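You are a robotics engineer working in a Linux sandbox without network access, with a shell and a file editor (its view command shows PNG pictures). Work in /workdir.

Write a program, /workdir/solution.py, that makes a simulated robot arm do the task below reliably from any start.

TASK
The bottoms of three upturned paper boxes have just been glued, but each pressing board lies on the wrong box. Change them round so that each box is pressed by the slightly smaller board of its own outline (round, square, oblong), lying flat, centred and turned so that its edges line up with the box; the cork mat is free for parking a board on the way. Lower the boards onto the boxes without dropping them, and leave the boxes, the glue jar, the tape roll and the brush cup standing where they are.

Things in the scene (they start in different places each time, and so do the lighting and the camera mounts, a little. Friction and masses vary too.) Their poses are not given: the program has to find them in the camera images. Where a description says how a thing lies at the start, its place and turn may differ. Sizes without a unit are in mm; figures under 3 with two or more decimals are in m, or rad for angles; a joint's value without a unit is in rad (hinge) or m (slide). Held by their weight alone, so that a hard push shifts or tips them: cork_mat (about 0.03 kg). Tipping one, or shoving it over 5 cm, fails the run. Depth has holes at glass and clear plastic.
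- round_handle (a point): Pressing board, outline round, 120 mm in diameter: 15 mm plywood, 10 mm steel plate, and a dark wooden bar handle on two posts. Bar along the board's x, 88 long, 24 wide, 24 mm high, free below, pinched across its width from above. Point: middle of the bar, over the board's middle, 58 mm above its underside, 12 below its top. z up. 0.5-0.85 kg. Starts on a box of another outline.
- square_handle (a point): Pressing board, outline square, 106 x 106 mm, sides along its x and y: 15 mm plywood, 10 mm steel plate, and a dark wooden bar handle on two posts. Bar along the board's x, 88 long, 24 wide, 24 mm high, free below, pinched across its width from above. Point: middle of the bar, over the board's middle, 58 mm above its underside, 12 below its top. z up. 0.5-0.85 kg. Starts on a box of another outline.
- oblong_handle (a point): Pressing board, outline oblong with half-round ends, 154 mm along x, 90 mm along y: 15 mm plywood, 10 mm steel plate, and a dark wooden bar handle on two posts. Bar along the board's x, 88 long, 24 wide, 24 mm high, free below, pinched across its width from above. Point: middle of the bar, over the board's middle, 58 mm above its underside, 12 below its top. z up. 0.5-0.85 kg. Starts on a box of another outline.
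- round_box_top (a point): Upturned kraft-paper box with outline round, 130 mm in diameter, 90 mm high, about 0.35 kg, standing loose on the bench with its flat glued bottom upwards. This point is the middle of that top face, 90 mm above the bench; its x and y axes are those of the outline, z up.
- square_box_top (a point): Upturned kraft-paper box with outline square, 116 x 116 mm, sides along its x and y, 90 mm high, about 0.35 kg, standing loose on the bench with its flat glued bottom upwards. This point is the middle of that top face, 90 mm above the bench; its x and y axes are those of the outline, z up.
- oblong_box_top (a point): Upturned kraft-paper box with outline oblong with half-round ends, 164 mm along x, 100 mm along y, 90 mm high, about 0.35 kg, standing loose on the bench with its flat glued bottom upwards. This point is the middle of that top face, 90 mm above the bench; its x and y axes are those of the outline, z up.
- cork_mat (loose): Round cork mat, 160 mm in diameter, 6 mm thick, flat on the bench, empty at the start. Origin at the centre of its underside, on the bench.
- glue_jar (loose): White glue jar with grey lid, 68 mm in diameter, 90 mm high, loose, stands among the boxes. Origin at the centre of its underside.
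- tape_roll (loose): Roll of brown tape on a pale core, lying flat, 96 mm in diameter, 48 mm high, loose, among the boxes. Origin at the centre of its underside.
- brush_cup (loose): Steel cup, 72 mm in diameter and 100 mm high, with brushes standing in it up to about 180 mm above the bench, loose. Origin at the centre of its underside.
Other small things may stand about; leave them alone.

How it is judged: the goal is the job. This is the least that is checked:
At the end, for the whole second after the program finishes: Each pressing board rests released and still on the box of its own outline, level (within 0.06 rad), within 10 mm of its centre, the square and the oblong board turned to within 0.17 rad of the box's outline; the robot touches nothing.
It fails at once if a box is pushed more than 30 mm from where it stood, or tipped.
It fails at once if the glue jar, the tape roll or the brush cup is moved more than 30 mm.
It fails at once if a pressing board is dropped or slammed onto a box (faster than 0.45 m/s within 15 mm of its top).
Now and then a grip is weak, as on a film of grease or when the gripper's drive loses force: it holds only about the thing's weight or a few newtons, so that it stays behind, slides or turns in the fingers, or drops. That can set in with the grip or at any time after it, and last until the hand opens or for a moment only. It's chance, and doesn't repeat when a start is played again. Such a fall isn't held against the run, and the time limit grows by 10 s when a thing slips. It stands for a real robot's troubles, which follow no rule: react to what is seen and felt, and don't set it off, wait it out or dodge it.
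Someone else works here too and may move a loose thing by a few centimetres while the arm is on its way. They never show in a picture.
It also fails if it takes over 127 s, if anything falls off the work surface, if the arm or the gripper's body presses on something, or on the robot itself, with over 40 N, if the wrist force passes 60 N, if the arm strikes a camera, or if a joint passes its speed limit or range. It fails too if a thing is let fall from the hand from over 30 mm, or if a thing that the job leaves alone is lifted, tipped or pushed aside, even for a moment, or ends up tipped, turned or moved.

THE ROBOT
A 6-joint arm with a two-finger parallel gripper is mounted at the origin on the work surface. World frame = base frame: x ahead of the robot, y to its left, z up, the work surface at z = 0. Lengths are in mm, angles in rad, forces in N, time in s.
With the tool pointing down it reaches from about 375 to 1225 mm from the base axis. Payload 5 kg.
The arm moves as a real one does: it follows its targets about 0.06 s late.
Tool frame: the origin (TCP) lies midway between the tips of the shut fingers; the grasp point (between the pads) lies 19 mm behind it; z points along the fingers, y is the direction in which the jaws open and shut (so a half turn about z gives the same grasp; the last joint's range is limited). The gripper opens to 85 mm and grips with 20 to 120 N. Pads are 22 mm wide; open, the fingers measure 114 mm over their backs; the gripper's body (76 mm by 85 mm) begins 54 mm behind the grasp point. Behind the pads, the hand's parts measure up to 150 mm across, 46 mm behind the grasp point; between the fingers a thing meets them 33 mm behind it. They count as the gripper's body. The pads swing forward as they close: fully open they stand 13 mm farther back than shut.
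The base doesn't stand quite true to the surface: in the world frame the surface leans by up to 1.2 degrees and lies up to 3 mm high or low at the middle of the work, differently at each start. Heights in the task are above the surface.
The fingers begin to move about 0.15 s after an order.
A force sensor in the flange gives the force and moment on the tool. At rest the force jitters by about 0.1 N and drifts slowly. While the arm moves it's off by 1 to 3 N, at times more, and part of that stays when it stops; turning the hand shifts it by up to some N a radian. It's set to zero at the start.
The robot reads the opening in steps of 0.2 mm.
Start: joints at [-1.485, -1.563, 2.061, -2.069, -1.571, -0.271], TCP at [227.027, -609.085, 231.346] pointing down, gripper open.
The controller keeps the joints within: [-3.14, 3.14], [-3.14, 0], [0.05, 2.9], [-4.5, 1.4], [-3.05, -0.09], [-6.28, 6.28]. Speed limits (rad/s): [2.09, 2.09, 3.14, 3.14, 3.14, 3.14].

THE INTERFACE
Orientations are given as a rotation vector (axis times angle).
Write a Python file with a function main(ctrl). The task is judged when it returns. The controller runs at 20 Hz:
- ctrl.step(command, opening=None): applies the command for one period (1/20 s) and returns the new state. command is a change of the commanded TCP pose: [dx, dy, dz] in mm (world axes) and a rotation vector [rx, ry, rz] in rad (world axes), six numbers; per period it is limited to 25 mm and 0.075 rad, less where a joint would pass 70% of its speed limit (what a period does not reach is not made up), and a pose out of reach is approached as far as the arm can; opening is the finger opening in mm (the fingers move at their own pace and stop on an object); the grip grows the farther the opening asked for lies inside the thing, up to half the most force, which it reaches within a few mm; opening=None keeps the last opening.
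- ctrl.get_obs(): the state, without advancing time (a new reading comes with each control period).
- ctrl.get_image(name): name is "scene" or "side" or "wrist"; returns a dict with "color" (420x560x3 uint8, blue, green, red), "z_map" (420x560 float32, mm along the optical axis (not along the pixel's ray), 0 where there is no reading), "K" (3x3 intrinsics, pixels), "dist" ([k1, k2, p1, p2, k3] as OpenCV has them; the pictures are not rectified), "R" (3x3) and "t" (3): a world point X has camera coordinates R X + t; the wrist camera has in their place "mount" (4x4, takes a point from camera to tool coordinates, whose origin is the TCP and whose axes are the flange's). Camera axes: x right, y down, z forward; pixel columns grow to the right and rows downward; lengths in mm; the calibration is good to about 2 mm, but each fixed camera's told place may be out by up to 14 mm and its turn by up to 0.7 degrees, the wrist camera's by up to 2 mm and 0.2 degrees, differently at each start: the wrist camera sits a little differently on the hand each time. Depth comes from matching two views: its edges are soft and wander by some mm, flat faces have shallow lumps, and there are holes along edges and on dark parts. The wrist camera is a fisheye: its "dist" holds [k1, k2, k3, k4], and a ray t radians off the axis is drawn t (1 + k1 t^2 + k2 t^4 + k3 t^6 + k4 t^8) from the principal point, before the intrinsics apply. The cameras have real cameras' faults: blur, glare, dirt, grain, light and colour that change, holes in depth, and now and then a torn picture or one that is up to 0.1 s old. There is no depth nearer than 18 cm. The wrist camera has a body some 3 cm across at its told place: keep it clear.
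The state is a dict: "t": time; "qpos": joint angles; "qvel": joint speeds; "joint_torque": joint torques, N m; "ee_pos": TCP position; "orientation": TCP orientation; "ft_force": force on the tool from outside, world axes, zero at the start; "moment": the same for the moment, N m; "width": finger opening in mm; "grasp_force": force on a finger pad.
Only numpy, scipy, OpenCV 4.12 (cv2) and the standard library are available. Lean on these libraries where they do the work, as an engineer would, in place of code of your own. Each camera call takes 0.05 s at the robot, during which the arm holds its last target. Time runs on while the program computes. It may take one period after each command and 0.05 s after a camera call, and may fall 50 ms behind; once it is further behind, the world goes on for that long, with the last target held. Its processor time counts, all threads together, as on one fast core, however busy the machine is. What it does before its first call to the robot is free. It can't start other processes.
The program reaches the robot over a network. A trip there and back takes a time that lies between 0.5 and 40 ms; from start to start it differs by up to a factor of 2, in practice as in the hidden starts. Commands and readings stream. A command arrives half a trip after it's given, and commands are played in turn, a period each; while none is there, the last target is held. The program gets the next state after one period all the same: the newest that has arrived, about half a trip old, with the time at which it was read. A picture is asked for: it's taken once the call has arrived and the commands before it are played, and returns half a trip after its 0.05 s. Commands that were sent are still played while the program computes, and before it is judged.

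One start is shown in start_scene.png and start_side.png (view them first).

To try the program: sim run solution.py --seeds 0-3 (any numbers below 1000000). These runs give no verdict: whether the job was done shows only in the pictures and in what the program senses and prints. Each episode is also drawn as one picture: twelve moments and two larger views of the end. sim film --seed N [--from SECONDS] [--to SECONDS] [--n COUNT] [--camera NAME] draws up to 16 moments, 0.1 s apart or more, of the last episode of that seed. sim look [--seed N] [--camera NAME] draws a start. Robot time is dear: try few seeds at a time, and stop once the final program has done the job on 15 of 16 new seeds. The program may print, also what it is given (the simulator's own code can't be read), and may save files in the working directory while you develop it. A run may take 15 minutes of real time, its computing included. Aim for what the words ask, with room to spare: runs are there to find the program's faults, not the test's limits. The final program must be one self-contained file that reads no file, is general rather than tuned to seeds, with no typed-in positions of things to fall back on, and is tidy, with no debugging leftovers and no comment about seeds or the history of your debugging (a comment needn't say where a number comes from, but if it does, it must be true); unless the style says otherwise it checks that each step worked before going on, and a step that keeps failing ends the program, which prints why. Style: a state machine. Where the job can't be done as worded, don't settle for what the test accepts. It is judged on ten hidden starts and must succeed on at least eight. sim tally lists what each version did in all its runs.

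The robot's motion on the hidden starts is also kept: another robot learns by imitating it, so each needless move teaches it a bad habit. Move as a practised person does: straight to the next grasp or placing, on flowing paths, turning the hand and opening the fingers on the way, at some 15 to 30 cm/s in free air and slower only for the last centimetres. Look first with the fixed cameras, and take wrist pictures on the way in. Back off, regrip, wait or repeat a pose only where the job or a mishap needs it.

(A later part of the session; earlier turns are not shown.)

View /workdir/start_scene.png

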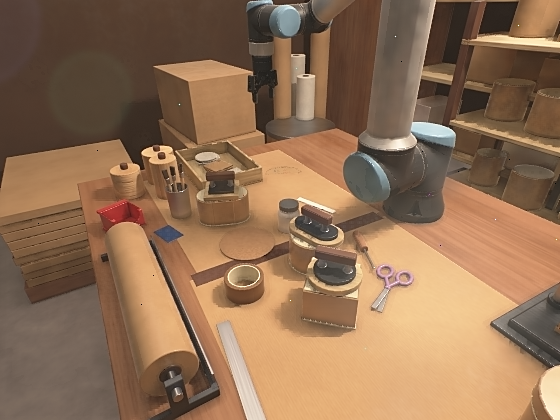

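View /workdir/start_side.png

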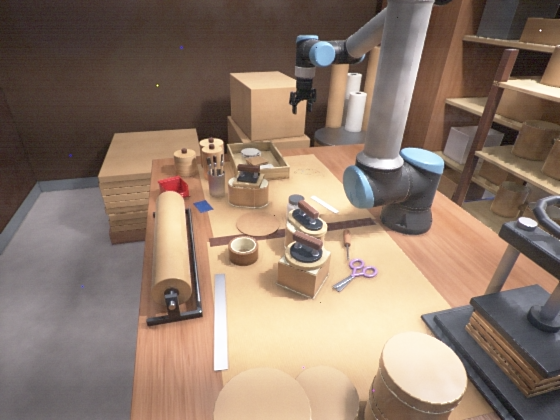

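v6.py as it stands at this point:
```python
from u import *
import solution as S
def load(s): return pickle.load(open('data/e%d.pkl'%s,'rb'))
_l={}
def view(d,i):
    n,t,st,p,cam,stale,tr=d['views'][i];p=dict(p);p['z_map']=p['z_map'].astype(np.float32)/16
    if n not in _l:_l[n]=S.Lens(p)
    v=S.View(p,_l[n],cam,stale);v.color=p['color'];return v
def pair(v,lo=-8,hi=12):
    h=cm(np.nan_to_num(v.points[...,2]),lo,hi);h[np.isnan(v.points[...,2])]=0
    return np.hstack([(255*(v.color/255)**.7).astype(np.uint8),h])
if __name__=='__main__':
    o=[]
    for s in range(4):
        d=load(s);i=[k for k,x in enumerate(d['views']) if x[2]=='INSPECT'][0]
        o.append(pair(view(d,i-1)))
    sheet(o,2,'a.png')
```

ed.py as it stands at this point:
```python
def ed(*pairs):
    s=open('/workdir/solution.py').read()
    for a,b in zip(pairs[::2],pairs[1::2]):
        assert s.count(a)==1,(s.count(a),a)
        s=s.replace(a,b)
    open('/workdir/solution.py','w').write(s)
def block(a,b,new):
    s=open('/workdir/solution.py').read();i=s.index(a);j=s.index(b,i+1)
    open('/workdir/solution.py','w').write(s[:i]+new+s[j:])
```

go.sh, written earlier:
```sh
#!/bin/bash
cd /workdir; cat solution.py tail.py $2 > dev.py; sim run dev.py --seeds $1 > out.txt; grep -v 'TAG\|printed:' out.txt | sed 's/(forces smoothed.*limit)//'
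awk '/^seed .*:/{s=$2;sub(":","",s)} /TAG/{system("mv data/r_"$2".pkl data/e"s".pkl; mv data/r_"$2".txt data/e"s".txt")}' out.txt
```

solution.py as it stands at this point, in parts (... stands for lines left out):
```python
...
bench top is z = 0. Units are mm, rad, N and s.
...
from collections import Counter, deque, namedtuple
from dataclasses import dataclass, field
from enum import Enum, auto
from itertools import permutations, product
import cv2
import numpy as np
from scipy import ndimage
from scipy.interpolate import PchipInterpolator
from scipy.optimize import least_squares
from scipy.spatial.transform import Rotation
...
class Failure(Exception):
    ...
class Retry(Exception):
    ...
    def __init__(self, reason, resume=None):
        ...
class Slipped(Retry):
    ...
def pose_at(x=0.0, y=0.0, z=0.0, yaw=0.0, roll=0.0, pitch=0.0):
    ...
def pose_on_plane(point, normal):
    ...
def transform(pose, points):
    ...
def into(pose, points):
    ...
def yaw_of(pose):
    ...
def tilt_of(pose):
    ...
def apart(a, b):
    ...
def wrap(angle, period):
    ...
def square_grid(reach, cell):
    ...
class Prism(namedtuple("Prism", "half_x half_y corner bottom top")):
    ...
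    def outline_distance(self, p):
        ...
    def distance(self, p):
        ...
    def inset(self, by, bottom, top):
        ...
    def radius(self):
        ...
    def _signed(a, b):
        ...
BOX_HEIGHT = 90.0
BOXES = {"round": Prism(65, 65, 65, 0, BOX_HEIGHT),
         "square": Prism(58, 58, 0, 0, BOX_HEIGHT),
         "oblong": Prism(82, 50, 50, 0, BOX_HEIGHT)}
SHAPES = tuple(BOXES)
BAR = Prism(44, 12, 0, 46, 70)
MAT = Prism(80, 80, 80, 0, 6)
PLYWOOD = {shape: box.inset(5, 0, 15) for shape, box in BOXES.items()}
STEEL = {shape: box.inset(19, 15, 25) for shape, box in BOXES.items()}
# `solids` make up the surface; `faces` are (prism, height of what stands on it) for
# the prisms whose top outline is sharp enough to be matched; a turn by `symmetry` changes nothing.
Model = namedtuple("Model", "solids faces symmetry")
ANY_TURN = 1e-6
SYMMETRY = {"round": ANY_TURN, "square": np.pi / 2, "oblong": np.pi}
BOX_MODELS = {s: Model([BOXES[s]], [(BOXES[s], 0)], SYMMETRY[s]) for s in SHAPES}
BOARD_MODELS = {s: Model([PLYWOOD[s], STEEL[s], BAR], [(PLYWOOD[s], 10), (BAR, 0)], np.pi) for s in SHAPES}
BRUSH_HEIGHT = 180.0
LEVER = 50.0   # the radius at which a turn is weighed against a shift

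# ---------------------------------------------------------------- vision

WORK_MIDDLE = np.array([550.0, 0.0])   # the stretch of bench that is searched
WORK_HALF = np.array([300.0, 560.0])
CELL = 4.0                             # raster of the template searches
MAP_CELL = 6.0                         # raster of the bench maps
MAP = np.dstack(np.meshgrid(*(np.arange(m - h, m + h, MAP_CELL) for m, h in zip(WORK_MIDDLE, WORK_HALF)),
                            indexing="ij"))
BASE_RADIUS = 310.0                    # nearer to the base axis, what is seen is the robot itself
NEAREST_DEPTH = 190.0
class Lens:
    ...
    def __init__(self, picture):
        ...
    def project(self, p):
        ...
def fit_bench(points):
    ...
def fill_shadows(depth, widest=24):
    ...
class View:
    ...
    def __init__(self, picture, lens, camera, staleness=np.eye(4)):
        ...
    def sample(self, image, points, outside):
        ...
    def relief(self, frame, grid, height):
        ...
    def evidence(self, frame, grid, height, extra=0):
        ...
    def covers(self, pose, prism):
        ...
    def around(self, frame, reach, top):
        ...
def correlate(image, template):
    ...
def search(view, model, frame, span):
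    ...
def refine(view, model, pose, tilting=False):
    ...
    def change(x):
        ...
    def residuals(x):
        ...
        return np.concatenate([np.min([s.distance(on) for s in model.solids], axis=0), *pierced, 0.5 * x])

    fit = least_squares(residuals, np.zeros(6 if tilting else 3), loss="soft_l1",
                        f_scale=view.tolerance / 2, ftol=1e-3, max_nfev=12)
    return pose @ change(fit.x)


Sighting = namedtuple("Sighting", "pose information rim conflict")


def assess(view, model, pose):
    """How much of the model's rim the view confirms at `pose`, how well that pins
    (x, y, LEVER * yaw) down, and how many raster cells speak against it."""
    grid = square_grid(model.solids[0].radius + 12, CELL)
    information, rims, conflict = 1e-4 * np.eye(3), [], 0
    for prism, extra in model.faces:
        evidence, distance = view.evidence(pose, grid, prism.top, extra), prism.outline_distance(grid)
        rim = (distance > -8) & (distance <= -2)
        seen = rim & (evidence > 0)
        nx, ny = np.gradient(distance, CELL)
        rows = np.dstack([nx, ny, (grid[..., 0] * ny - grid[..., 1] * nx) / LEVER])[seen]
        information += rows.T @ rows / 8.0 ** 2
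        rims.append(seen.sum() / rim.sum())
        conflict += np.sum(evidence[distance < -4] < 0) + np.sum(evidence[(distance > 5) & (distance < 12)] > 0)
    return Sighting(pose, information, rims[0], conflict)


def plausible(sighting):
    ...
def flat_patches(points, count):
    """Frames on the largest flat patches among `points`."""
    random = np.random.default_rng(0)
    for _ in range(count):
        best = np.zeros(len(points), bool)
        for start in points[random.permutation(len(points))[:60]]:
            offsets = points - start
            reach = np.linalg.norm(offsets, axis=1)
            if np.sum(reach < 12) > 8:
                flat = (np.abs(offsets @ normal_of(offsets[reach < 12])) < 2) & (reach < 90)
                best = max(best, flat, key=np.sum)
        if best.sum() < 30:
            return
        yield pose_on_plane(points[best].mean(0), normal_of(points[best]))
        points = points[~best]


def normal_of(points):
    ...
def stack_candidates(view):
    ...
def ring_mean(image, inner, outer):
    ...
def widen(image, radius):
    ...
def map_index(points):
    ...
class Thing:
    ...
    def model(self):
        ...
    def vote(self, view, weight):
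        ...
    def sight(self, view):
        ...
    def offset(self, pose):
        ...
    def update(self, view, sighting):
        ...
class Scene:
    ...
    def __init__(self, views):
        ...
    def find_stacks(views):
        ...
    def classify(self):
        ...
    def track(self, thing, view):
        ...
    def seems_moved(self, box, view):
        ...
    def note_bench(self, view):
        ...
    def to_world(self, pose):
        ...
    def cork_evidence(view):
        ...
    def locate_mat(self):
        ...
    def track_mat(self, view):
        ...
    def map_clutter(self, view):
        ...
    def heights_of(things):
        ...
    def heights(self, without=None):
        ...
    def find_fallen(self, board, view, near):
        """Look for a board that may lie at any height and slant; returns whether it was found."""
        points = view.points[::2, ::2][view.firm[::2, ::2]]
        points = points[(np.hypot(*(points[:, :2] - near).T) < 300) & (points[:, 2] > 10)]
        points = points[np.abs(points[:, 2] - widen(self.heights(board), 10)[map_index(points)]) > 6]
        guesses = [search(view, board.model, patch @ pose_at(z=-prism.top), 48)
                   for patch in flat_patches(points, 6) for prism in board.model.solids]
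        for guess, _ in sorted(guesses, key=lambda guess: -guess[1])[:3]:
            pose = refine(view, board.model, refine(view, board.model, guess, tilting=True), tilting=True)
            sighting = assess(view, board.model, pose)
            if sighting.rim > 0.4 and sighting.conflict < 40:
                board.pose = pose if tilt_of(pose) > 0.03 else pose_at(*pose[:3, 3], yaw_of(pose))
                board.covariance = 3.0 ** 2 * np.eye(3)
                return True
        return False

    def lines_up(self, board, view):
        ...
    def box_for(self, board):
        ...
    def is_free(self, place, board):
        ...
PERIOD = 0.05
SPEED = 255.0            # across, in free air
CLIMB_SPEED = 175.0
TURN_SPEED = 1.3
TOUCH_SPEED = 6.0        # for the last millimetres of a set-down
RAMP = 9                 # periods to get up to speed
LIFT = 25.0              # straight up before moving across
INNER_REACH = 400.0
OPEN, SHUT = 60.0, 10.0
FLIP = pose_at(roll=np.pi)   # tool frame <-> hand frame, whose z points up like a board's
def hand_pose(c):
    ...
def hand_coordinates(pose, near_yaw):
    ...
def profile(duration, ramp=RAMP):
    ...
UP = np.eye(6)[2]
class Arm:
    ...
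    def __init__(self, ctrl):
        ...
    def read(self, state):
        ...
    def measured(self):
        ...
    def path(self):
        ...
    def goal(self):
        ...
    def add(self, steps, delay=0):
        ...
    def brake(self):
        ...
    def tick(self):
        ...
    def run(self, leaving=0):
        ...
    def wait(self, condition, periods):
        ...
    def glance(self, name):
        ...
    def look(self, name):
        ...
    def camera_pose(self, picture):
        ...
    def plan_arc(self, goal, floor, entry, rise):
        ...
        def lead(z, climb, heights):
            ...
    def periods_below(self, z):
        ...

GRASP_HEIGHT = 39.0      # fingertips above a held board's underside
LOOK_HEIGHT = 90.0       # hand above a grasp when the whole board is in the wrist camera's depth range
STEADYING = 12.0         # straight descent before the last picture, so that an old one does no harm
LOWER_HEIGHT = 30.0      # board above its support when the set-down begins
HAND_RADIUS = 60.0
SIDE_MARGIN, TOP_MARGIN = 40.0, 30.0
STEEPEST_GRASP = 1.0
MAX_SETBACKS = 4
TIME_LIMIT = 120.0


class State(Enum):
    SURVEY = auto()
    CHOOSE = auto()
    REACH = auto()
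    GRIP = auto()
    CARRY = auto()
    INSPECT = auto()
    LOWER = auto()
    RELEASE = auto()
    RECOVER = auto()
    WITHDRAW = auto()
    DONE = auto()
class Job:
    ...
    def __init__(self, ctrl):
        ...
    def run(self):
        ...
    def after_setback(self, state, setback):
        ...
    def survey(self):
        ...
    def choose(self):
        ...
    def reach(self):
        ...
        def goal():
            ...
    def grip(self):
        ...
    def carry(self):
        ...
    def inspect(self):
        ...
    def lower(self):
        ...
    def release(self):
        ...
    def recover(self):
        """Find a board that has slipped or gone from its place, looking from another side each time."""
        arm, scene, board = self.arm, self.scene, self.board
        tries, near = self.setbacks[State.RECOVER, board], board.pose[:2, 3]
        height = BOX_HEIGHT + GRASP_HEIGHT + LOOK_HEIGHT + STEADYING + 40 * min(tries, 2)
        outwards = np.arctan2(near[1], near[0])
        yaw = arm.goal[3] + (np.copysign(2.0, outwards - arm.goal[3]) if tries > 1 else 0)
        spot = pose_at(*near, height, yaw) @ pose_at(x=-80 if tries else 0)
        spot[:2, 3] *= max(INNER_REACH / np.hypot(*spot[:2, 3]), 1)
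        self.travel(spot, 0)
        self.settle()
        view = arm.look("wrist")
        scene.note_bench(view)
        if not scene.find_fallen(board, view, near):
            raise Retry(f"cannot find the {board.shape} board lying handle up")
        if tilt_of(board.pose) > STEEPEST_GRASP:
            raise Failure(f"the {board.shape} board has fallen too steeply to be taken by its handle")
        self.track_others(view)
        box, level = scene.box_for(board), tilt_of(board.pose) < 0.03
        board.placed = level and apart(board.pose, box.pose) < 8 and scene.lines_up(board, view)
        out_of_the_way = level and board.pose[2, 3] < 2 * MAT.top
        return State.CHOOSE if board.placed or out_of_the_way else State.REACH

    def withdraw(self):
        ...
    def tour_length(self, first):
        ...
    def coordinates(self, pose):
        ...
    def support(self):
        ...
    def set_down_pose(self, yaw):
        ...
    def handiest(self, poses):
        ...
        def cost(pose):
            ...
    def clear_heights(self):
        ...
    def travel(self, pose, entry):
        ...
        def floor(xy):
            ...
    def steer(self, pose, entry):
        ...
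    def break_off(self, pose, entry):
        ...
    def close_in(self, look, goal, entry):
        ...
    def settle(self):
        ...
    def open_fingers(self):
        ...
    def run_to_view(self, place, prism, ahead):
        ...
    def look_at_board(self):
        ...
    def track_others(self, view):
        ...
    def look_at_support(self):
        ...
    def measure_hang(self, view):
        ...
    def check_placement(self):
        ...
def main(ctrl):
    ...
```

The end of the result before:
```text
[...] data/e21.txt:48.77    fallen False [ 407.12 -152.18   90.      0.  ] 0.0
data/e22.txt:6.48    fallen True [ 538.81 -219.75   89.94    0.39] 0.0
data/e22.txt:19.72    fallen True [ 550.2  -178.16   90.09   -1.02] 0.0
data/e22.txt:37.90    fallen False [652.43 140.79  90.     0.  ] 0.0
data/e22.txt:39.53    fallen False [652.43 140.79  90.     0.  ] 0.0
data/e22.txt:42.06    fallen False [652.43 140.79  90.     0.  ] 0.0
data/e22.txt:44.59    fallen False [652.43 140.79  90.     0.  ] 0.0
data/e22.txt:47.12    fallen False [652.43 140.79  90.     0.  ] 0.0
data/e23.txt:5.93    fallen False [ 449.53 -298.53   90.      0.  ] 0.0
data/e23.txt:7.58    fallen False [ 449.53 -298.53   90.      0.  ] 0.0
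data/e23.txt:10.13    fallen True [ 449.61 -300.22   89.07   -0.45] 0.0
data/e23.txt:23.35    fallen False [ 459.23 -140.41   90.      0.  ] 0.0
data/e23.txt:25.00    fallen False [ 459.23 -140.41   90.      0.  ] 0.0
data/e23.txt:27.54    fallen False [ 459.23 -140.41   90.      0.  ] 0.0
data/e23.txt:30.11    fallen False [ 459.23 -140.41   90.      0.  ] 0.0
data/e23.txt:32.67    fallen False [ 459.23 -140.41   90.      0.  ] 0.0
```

```bash
cd /workdir; cat > v9.py <<'E'
from v6 import *
import sys
o=[]
for a in sys.argv[1:]:
    s,k=map(int,a.split(':'));d=load(s);i=[j for j,x in enumerate(d['views']) if x[2]=='RECOVER'][k]
    p=pair(view(d,i),0,180);p=cv2.resize(np.hstack([p[60:320,140:460],p[60:320,700:1020]]),None,fx=1.05,fy=1.05);cv2.putText(p,a,(5,20),0,.6,(255,255,255),2);o.append(p)
sheet(o,3,'a.png')
E
python3 v9.py 20:2 20:3 21:2 21:3 21:4 22:2 22:3 22:4 23:0 23:3 23:4 23:5
python3 -c "
from v6 import *
sheet([cv2.resize(load(s)['end'][0][150:350,150:420],None,fx=2.4,fy=2.4,interpolation=cv2.INTER_CUBIC) for s in(21,22,23)],3,'b.png')"
```

View /workdir/a.png

View /workdir/b.png

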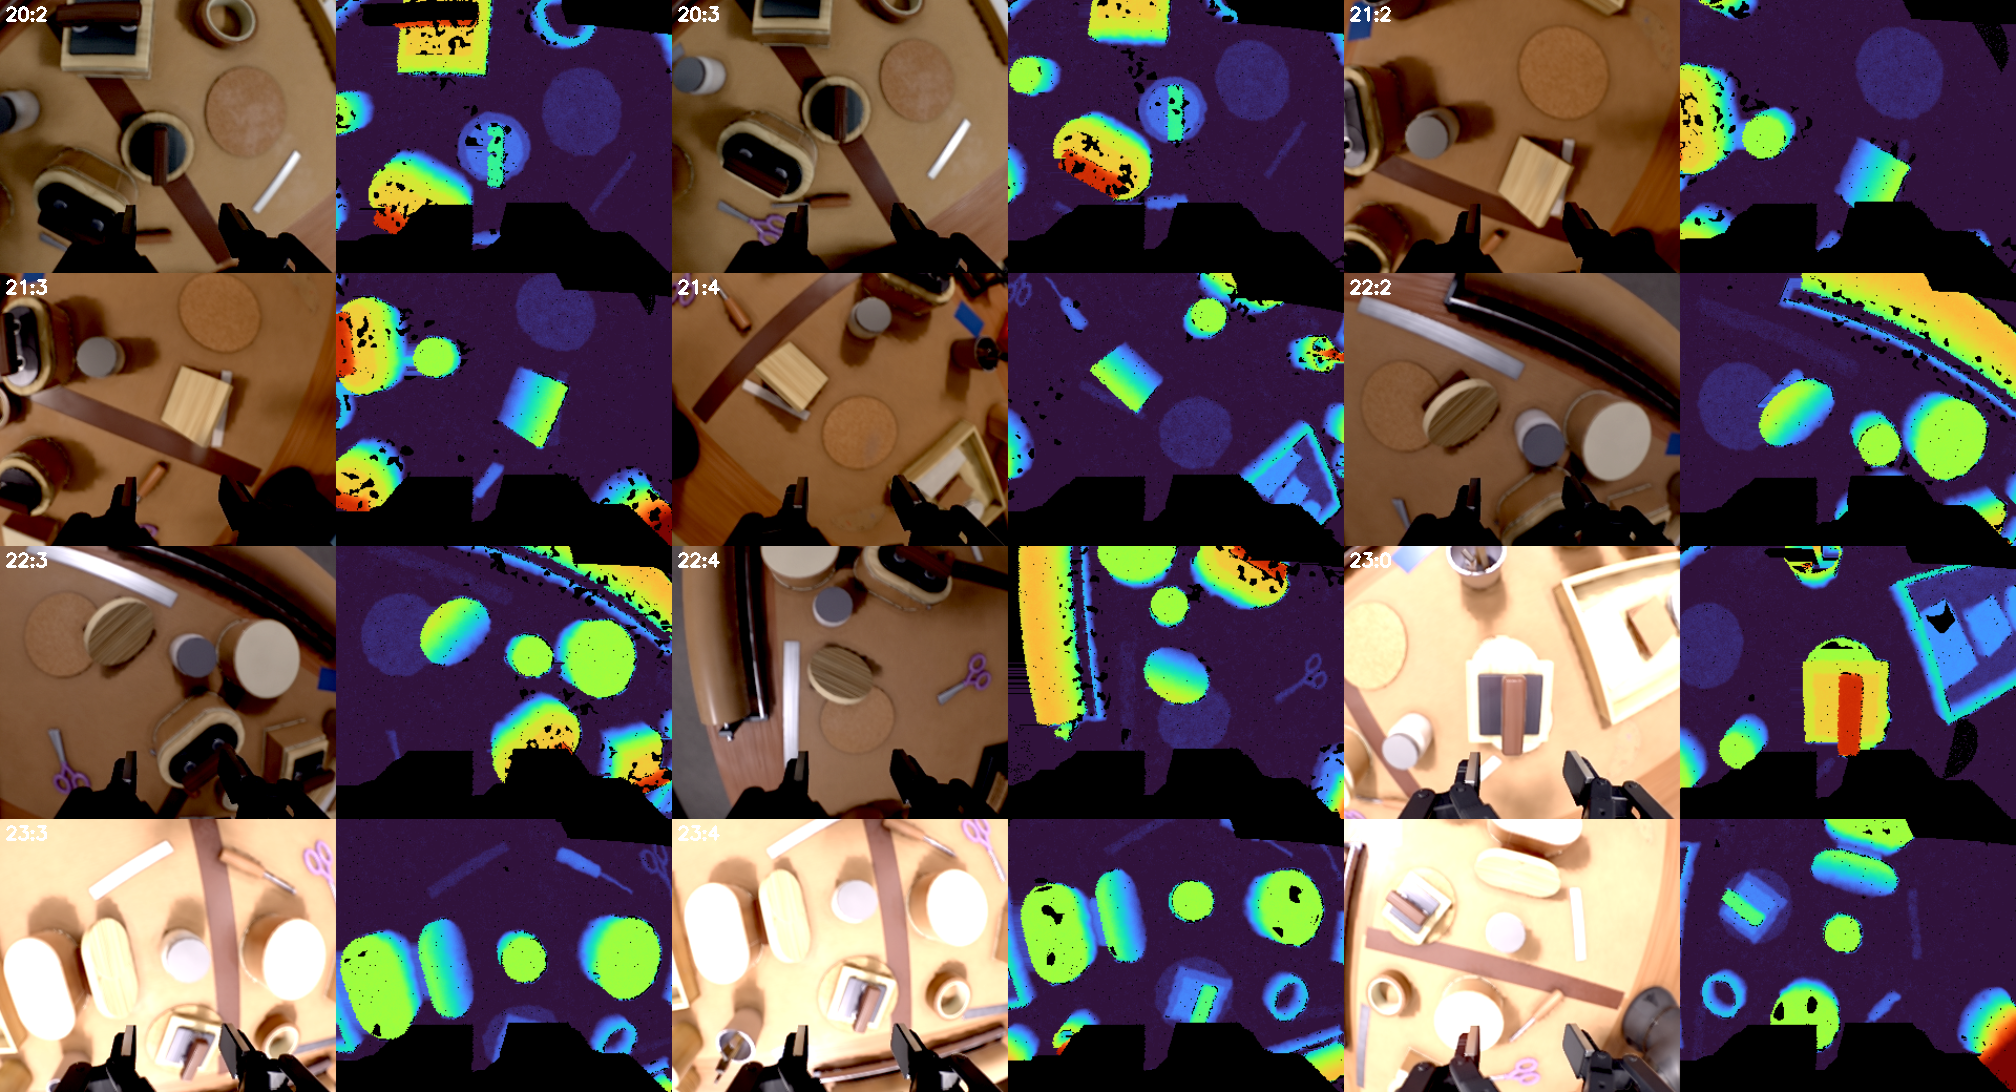

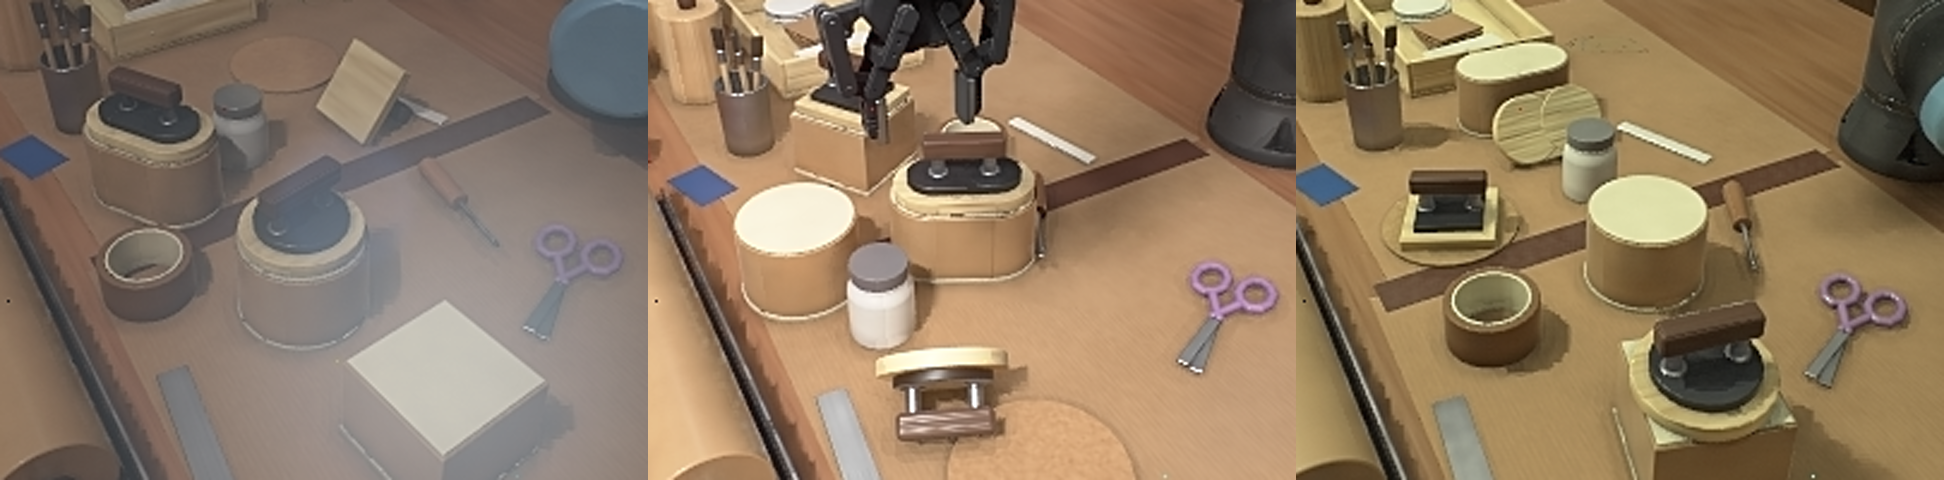

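```bash
cd /workdir; cat > t9.py <<'E'
from v6 import *
import sys
f=S.assess
def a(v,m,p):
    r=f(v,m,p);print('      try',p[:3,3],'tilt %.2f yaw %.2f rim %.2f conf %d'%(S.tilt_of(p),S.yaw_of(p),r.rim,r.conflict));return r
S.assess=a
for s,k,sh in[(20,0,'round'),(20,1,'square'),(20,2,'round'),(20,3,'round'),(21,0,'square'),(21,1,'oblong'),(22,0,'round'),(22,1,'square'),(23,0,'square'),(23,1,'square'),(21,2,'square'),(22,2,'round'),(23,3,'oblong')]:
    d=load(s);sc=S.Scene([view(d,0),view(d,1)]);v=view(d,[j for j,x in enumerate(d['views']) if x[2]=='RECOVER'][k]);t=time.time()
    print(s,k,sc.find_fallen([b for b in sc.boards if b.shape==sh][0],v,v.camera[:2,3]),'%.2f'%(time.time()-t))
E
OMP_NUM_THREADS=1 python3 t9.py
```

```text
      try [624.3  -76.43  89.27] tilt 0.00 yaw -0.58 rim 0.65 conf 14
20 0 True 0.27
      try [618.38 -52.65  89.32] tilt 0.00 yaw 0.90 rim 0.92 conf 0
20 1 True 0.30
      try [448.4   71.21  17.32] tilt 1.55 yaw 0.06 rim 0.92 conf 143
      try [455.32  64.3   19.12] tilt 1.57 yaw 0.03 rim 0.75 conf 119
      try [500.95 -71.53 -14.05] tilt 0.05 yaw -0.26 rim 0.68 conf 162
20 2 False 0.30
      try [459.94  66.91  16.75] tilt 1.38 yaw -0.13 rim 0.83 conf 134
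      try [435.79 -34.93  -0.97] tilt 0.00 yaw -0.55 rim 0.90 conf 3
20 3 True 0.27
      try [ 628.57 -120.71   89.04] tilt 0.00 yaw -1.06 rim 0.91 conf 0
21 0 True 0.29
      try [864.84 -96.72  93.92] tilt 0.07 yaw -1.58 rim 0.64 conf 70
      try [624.38 -83.47  88.97] tilt 0.00 yaw -1.13 rim 0.91 conf 0
21 1 True 0.34
      try [ 538.85 -219.73   89.99] tilt 0.00 yaw 0.41 rim 0.85 conf 0
22 0 True 0.26
      try [ 479.3  -457.36    8.25] tilt 1.52 yaw 0.01 rim 0.67 conf 92
      try [ 435.56 -467.73    9.96] tilt 1.55 yaw 0.02 rim 0.42 conf 121
      try [ 550.24 -178.18   90.07] tilt 0.00 yaw -1.02 rim 0.91 conf 0
22 1 True 0.33
      try [ 430.13 -417.54   40.19] tilt 1.63 yaw -0.01 rim 0.76 conf 96
      try [ 383.9  -371.95   18.14] tilt 1.54 yaw -0.38 rim 0.73 conf 158
      try [ 431.58 -426.61   36.76] tilt 1.62 yaw -0.35 rim 0.58 conf 98
23 0 False 0.31
      try [ 397.01 -457.08    8.96] tilt 1.52 yaw -0.02 rim 0.74 conf 127
      try [ 385.62 -466.71    9.46] tilt 1.53 yaw -0.02 rim 0.47 conf 137
      try [ 450.93 -301.05   88.99] tilt 0.00 yaw -0.45 rim 0.84 conf 0
23 1 True 0.32
      try [ 506.38 -457.33    9.78] tilt 1.54 yaw 0.01 rim 0.70 conf 99
      try [ 502.67 -467.38   11.3 ] tilt 1.57 yaw 0.02 rim 0.44 conf 106
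      try [ 603.65 -134.84   49.83] tilt 1.52 yaw 0.52 rim 0.83 conf 77
21 2 False 0.32
      try [694.22 -25.13  74.86] tilt 0.00 yaw -0.17 rim 0.99 conf 49
      try [693.19 -34.54  65.02] tilt 0.01 yaw -0.17 rim 0.98 conf 110
      try [645.67 216.55  41.37] tilt 0.94 yaw -0.02 rim 1.00 conf 116
22 2 False 0.28
      try [ 451.46 -298.14   46.46] tilt 1.51 yaw 0.58 rim 0.65 conf 108
      try [ 440.14 -288.73   38.3 ] tilt 1.53 yaw -1.03 rim 0.55 conf 89
      try [ 450.21 -228.63   32.48] tilt 1.07 yaw 0.00 rim 1.00 conf 143
23 3 False 0.33
```

```bash
cd /workdir; grep -A1 'round board' data/e15.txt | head -9; python3 - <<'E'
from ed import *
ed('"pose information rim conflict"','"pose information rim top_rim conflict"','rims[0], conflict)','rims[0], rims[-1], conflict)',
'''    """How much of the model's rim the view confirms at `pose`, how well that pins
    (x, y, LEVER * yaw) down, and how many raster cells speak against it."""''','''    """How much of the rims of the model's widest and topmost face the view confirms at `pose`,
    how well that pins (x, y, LEVER * yaw) down, and how many raster cells speak against it."""''',
'''                   for patch in flat_patches(points, 6) for prism in board.model.solids]
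        for guess, _ in sorted(guesses, key=lambda guess: -guess[1])[:3]:''','''                   for patch in flat_patches(points, 6) for prism in board.model.solids]
        for guess, _ in sorted(guesses, key=lambda guess: -guess[1])[:8]:''',
'if sighting.rim > 0.4 and sighting.conflict < 40:','if sighting.rim > 0.4 and sighting.top_rim > 0.3 and plausible(sighting):',
'''            if np.sum(reach < 12) > 8:
                flat = (np.abs(offsets @ normal_of(offsets[reach < 12])) < 2) & (reach < 90)
                best = max(best, flat, key=np.sum)
''','''            if np.sum(reach < 12) < 8:
                continue
            normal = normal_of(offsets[reach < 12])
            if normal[2] > np.cos(STEEPEST_GRASP):
                best = max(best, (np.abs(offsets @ normal) < 2) & (reach < 90), key=np.sum)
''','random.permutation(len(points))[:60]','random.permutation(len(points))[:100]',
'"""Frames on the largest flat patches among `points`."""','"""Frames on the largest flat patches among `points` that are not too steep to grasp from above."""',
'STEEPEST_GRASP = 1.0\n','','BRUSH_HEIGHT = 180.0\n','BRUSH_HEIGHT = 180.0\nSTEEPEST_GRASP = 0.9\n',
'''        if tilt_of(board.pose) > STEEPEST_GRASP:
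            raise Failure(f"the {board.shape} board has fallen too steeply to be taken by its handle")
''','')
E
OMP_NUM_THREADS=1 python3 t9.py | grep -v try
cat > inj_move.py <<'E'

# test harness only: the believed place of each goal is 35 mm off, as if the thing had been moved
_rng=np.random.default_rng(int(time.time()*1e6)%99991);_seen=set()
def _d():
    a=_rng.uniform(0,6.28);return pose_at(35*np.cos(a),35*np.sin(a))
_carry,_reach=Job.carry,Job.reach
def carry(j):
    if j.box not in _seen:
        _seen.add(j.box);d=_d();s=j.scene
        if j.box: j.box.pose=d@j.box.pose;s.surveyed[j.box]=d@s.surveyed[j.box]
        else: s.cork=np.roll(s.cork,np.rint(d[:2,3]/6).astype(int),(0,1));print('mat was',s.mat[:2,3]);s.mat=d@s.mat
    r=_carry(j)
    if not j.box: print('mat used',j.scene.mat[:2,3])
    return r
def reach(j):
    if j.board not in _seen: _seen.add(j.board);j.board.pose=_d()@j.board.pose@pose_at(yaw=_rng.uniform(-.3,.3))
    return _reach(j)
Job.carry,Job.reach=carry,reach
E
./go.sh 24-26 inj_move.py
cat > inj_slant.py <<'E'

# test harness only: the first board is let go over the edge of the tape roll, so that it lies slanting
_carry=Job.carry;_done=[]
def carry(j):
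    if _done: return _carry(j)
    _done.append(1);c=j.scene.clutter
    sc=ring_mean((c>35)&(c<58),32,52)*(abs(MAP[...,1])<300)*(MAP[...,0]<740);p=MAP.reshape(-1,2)[sc.argmax()]
    h=widen(j.scene.heights(j.board),60)
    u=min((np.array([np.cos(a),np.sin(a)]) for a in np.arange(12)*.523),key=lambda u:h[map_index(p+u*125)]+h[map_index(p+u*75)]+500*(np.hypot(*(p+u*150))<450))
    j.travel(pose_at(*(p+u*72),39+60,j.arm.goal[3]),30);j.settle();j.arm.opening=45;j.arm.wait(lambda s:False,20)
Job.carry=carry
E
./go.sh 27-28 inj_slant.py; grep fallen data/e2[78].txt
```

```text
0.15 round board [ 458.   -320.71   90.     -1.4 ] [1082.7  1043.76 1067.32]
0.15 square board [570.22  90.45  90.    -1.4 ] [ 975.18 1004.59  924.81]
--
2.08    sight round board [ 463.76 -330.87   90.     -0.87] off [  5.76 -10.16  26.44] rim 0.54 conf 10
2.08       -> MOVED [ 463.76 -330.87   90.     -0.87] [8.47 8.96 4.72]
--
2.86    sight round board [ 463.53 -331.2    90.     -0.82] off [-0.23 -0.33  2.21] rim 0.83 conf 0
2.86       -> True [ 463.53 -331.23   90.     -0.84] [1.95 1.87 2.68]
--
20 0 True 0.28
20 1 True 0.31
20 2 True 0.27
20 3 True 0.26
21 0 True 0.31
21 1 True 0.35
22 0 True 0.28
22 1 True 0.31
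23 0 True 0.30
23 1 True 0.30
21 2 False 0.42
22 2 False 0.40
23 3 False 0.43
seed 24: ran (36.68 s, 1.04 s of it while the program computed)
  peaks : {'wrist_N': 20.38, 'joint_speed': 0.28}
    mat was [436. 100.]
    mat used [442.  88.]
    The square board lies on its box, 2.5 mm and 0.00 rad off.
    The oblong board lies on its box, 1.1 mm and 0.01 rad off.
    30.6 s, CARRY: the round box seems to have been moved
    The round board lies on its box, 2.4 mm and 0.00 rad off.
    Done: each board lies on its own box.
seed 25: ran (40.08 s, 0.94 s of it while the program computed)
  peaks : {'wrist_N': 10.95, 'joint_speed': 0.54}
    mat was [ 484. -332.]
    mat used [ 484. -332.]
    15.7 s, CARRY: the oblong box seems to have been moved
    The oblong board lies on its box, 1.2 mm and 0.00 rad off.
    25.3 s, CARRY: the round box seems to have been moved
    The round board lies on its box, 1.4 mm and 0.00 rad off.
    The square board lies on its box, 1.2 mm and 0.01 rad off.
    Done: each board lies on its own box.
seed 26: ran (35.13 s, 0.92 s of it while the program computed)
  peaks : {'wrist_N': 11.36, 'joint_speed': 0.26}
    mat was [604. 298.]
    mat used [604. 298.]
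    The square board lies on its box, 1.3 mm and 0.01 rad off.
    The oblong board lies on its box, 0.7 mm and 0.01 rad off.
    The round board lies on its box, 0.3 mm and 0.00 rad off.
    Done: each board lies on its own box.
seed 24 drawn, picture: /workdir/pics/film_35_24.png
seed 25 drawn, picture: /workdir/pics/film_35_25.png
seed 26 drawn, picture: /workdir/pics/film_35_26.png
3 run
seed 27: ran (50.26 s, 2.23 s of it while the program computed)
  peaks : {'wrist_N': 10.86, 'joint_speed': 0.43}
    6.7 s, CARRY: the board slipped out of the fingers
    19.9 s, CARRY: the board slipped out of the fingers
    24.0 s, CARRY: the board slipped out of the fingers
    The square board lies on its box, 0.2 mm and 0.01 rad off.
    The oblong board lies on its box, 1.3 mm and 0.01 rad off.
    The round board lies on its box, 0.6 mm and 0.00 rad off.
    Done: each board lies on its own box.
seed 28: ran (41.07 s, 1.41 s of it while the program computed)
  peaks : {'wrist_N': 11.2, 'joint_speed': 0.57}
    7.8 s, CARRY: the board slipped out of the fingers
    The oblong board lies on its box, 0.0 mm and 0.00 rad off.
    The round board lies on its box, 0.2 mm and 0.00 rad off.
    The square board lies on its box, 1.8 mm and 0.00 rad off.
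    Done: each board lies on its own box.
seed 27 drawn, picture: /workdir/pics/film_37_27.png
seed 28 drawn, picture: /workdir/pics/film_37_28.png
2 run
data/e27.txt:8.50    fallen True [ 536.11 -120.69   24.03   -0.03] 0.4367782644352005
data/e27.txt:21.11    fallen True [592.74 316.11  89.14  -0.39] 0.0
data/e27.txt:25.27    fallen True [591.04 315.48  89.08  -0.55] 0.0
data/e28.txt:9.62    fallen True [693.03  19.87  32.57   1.46] 0.47026516951801073
```

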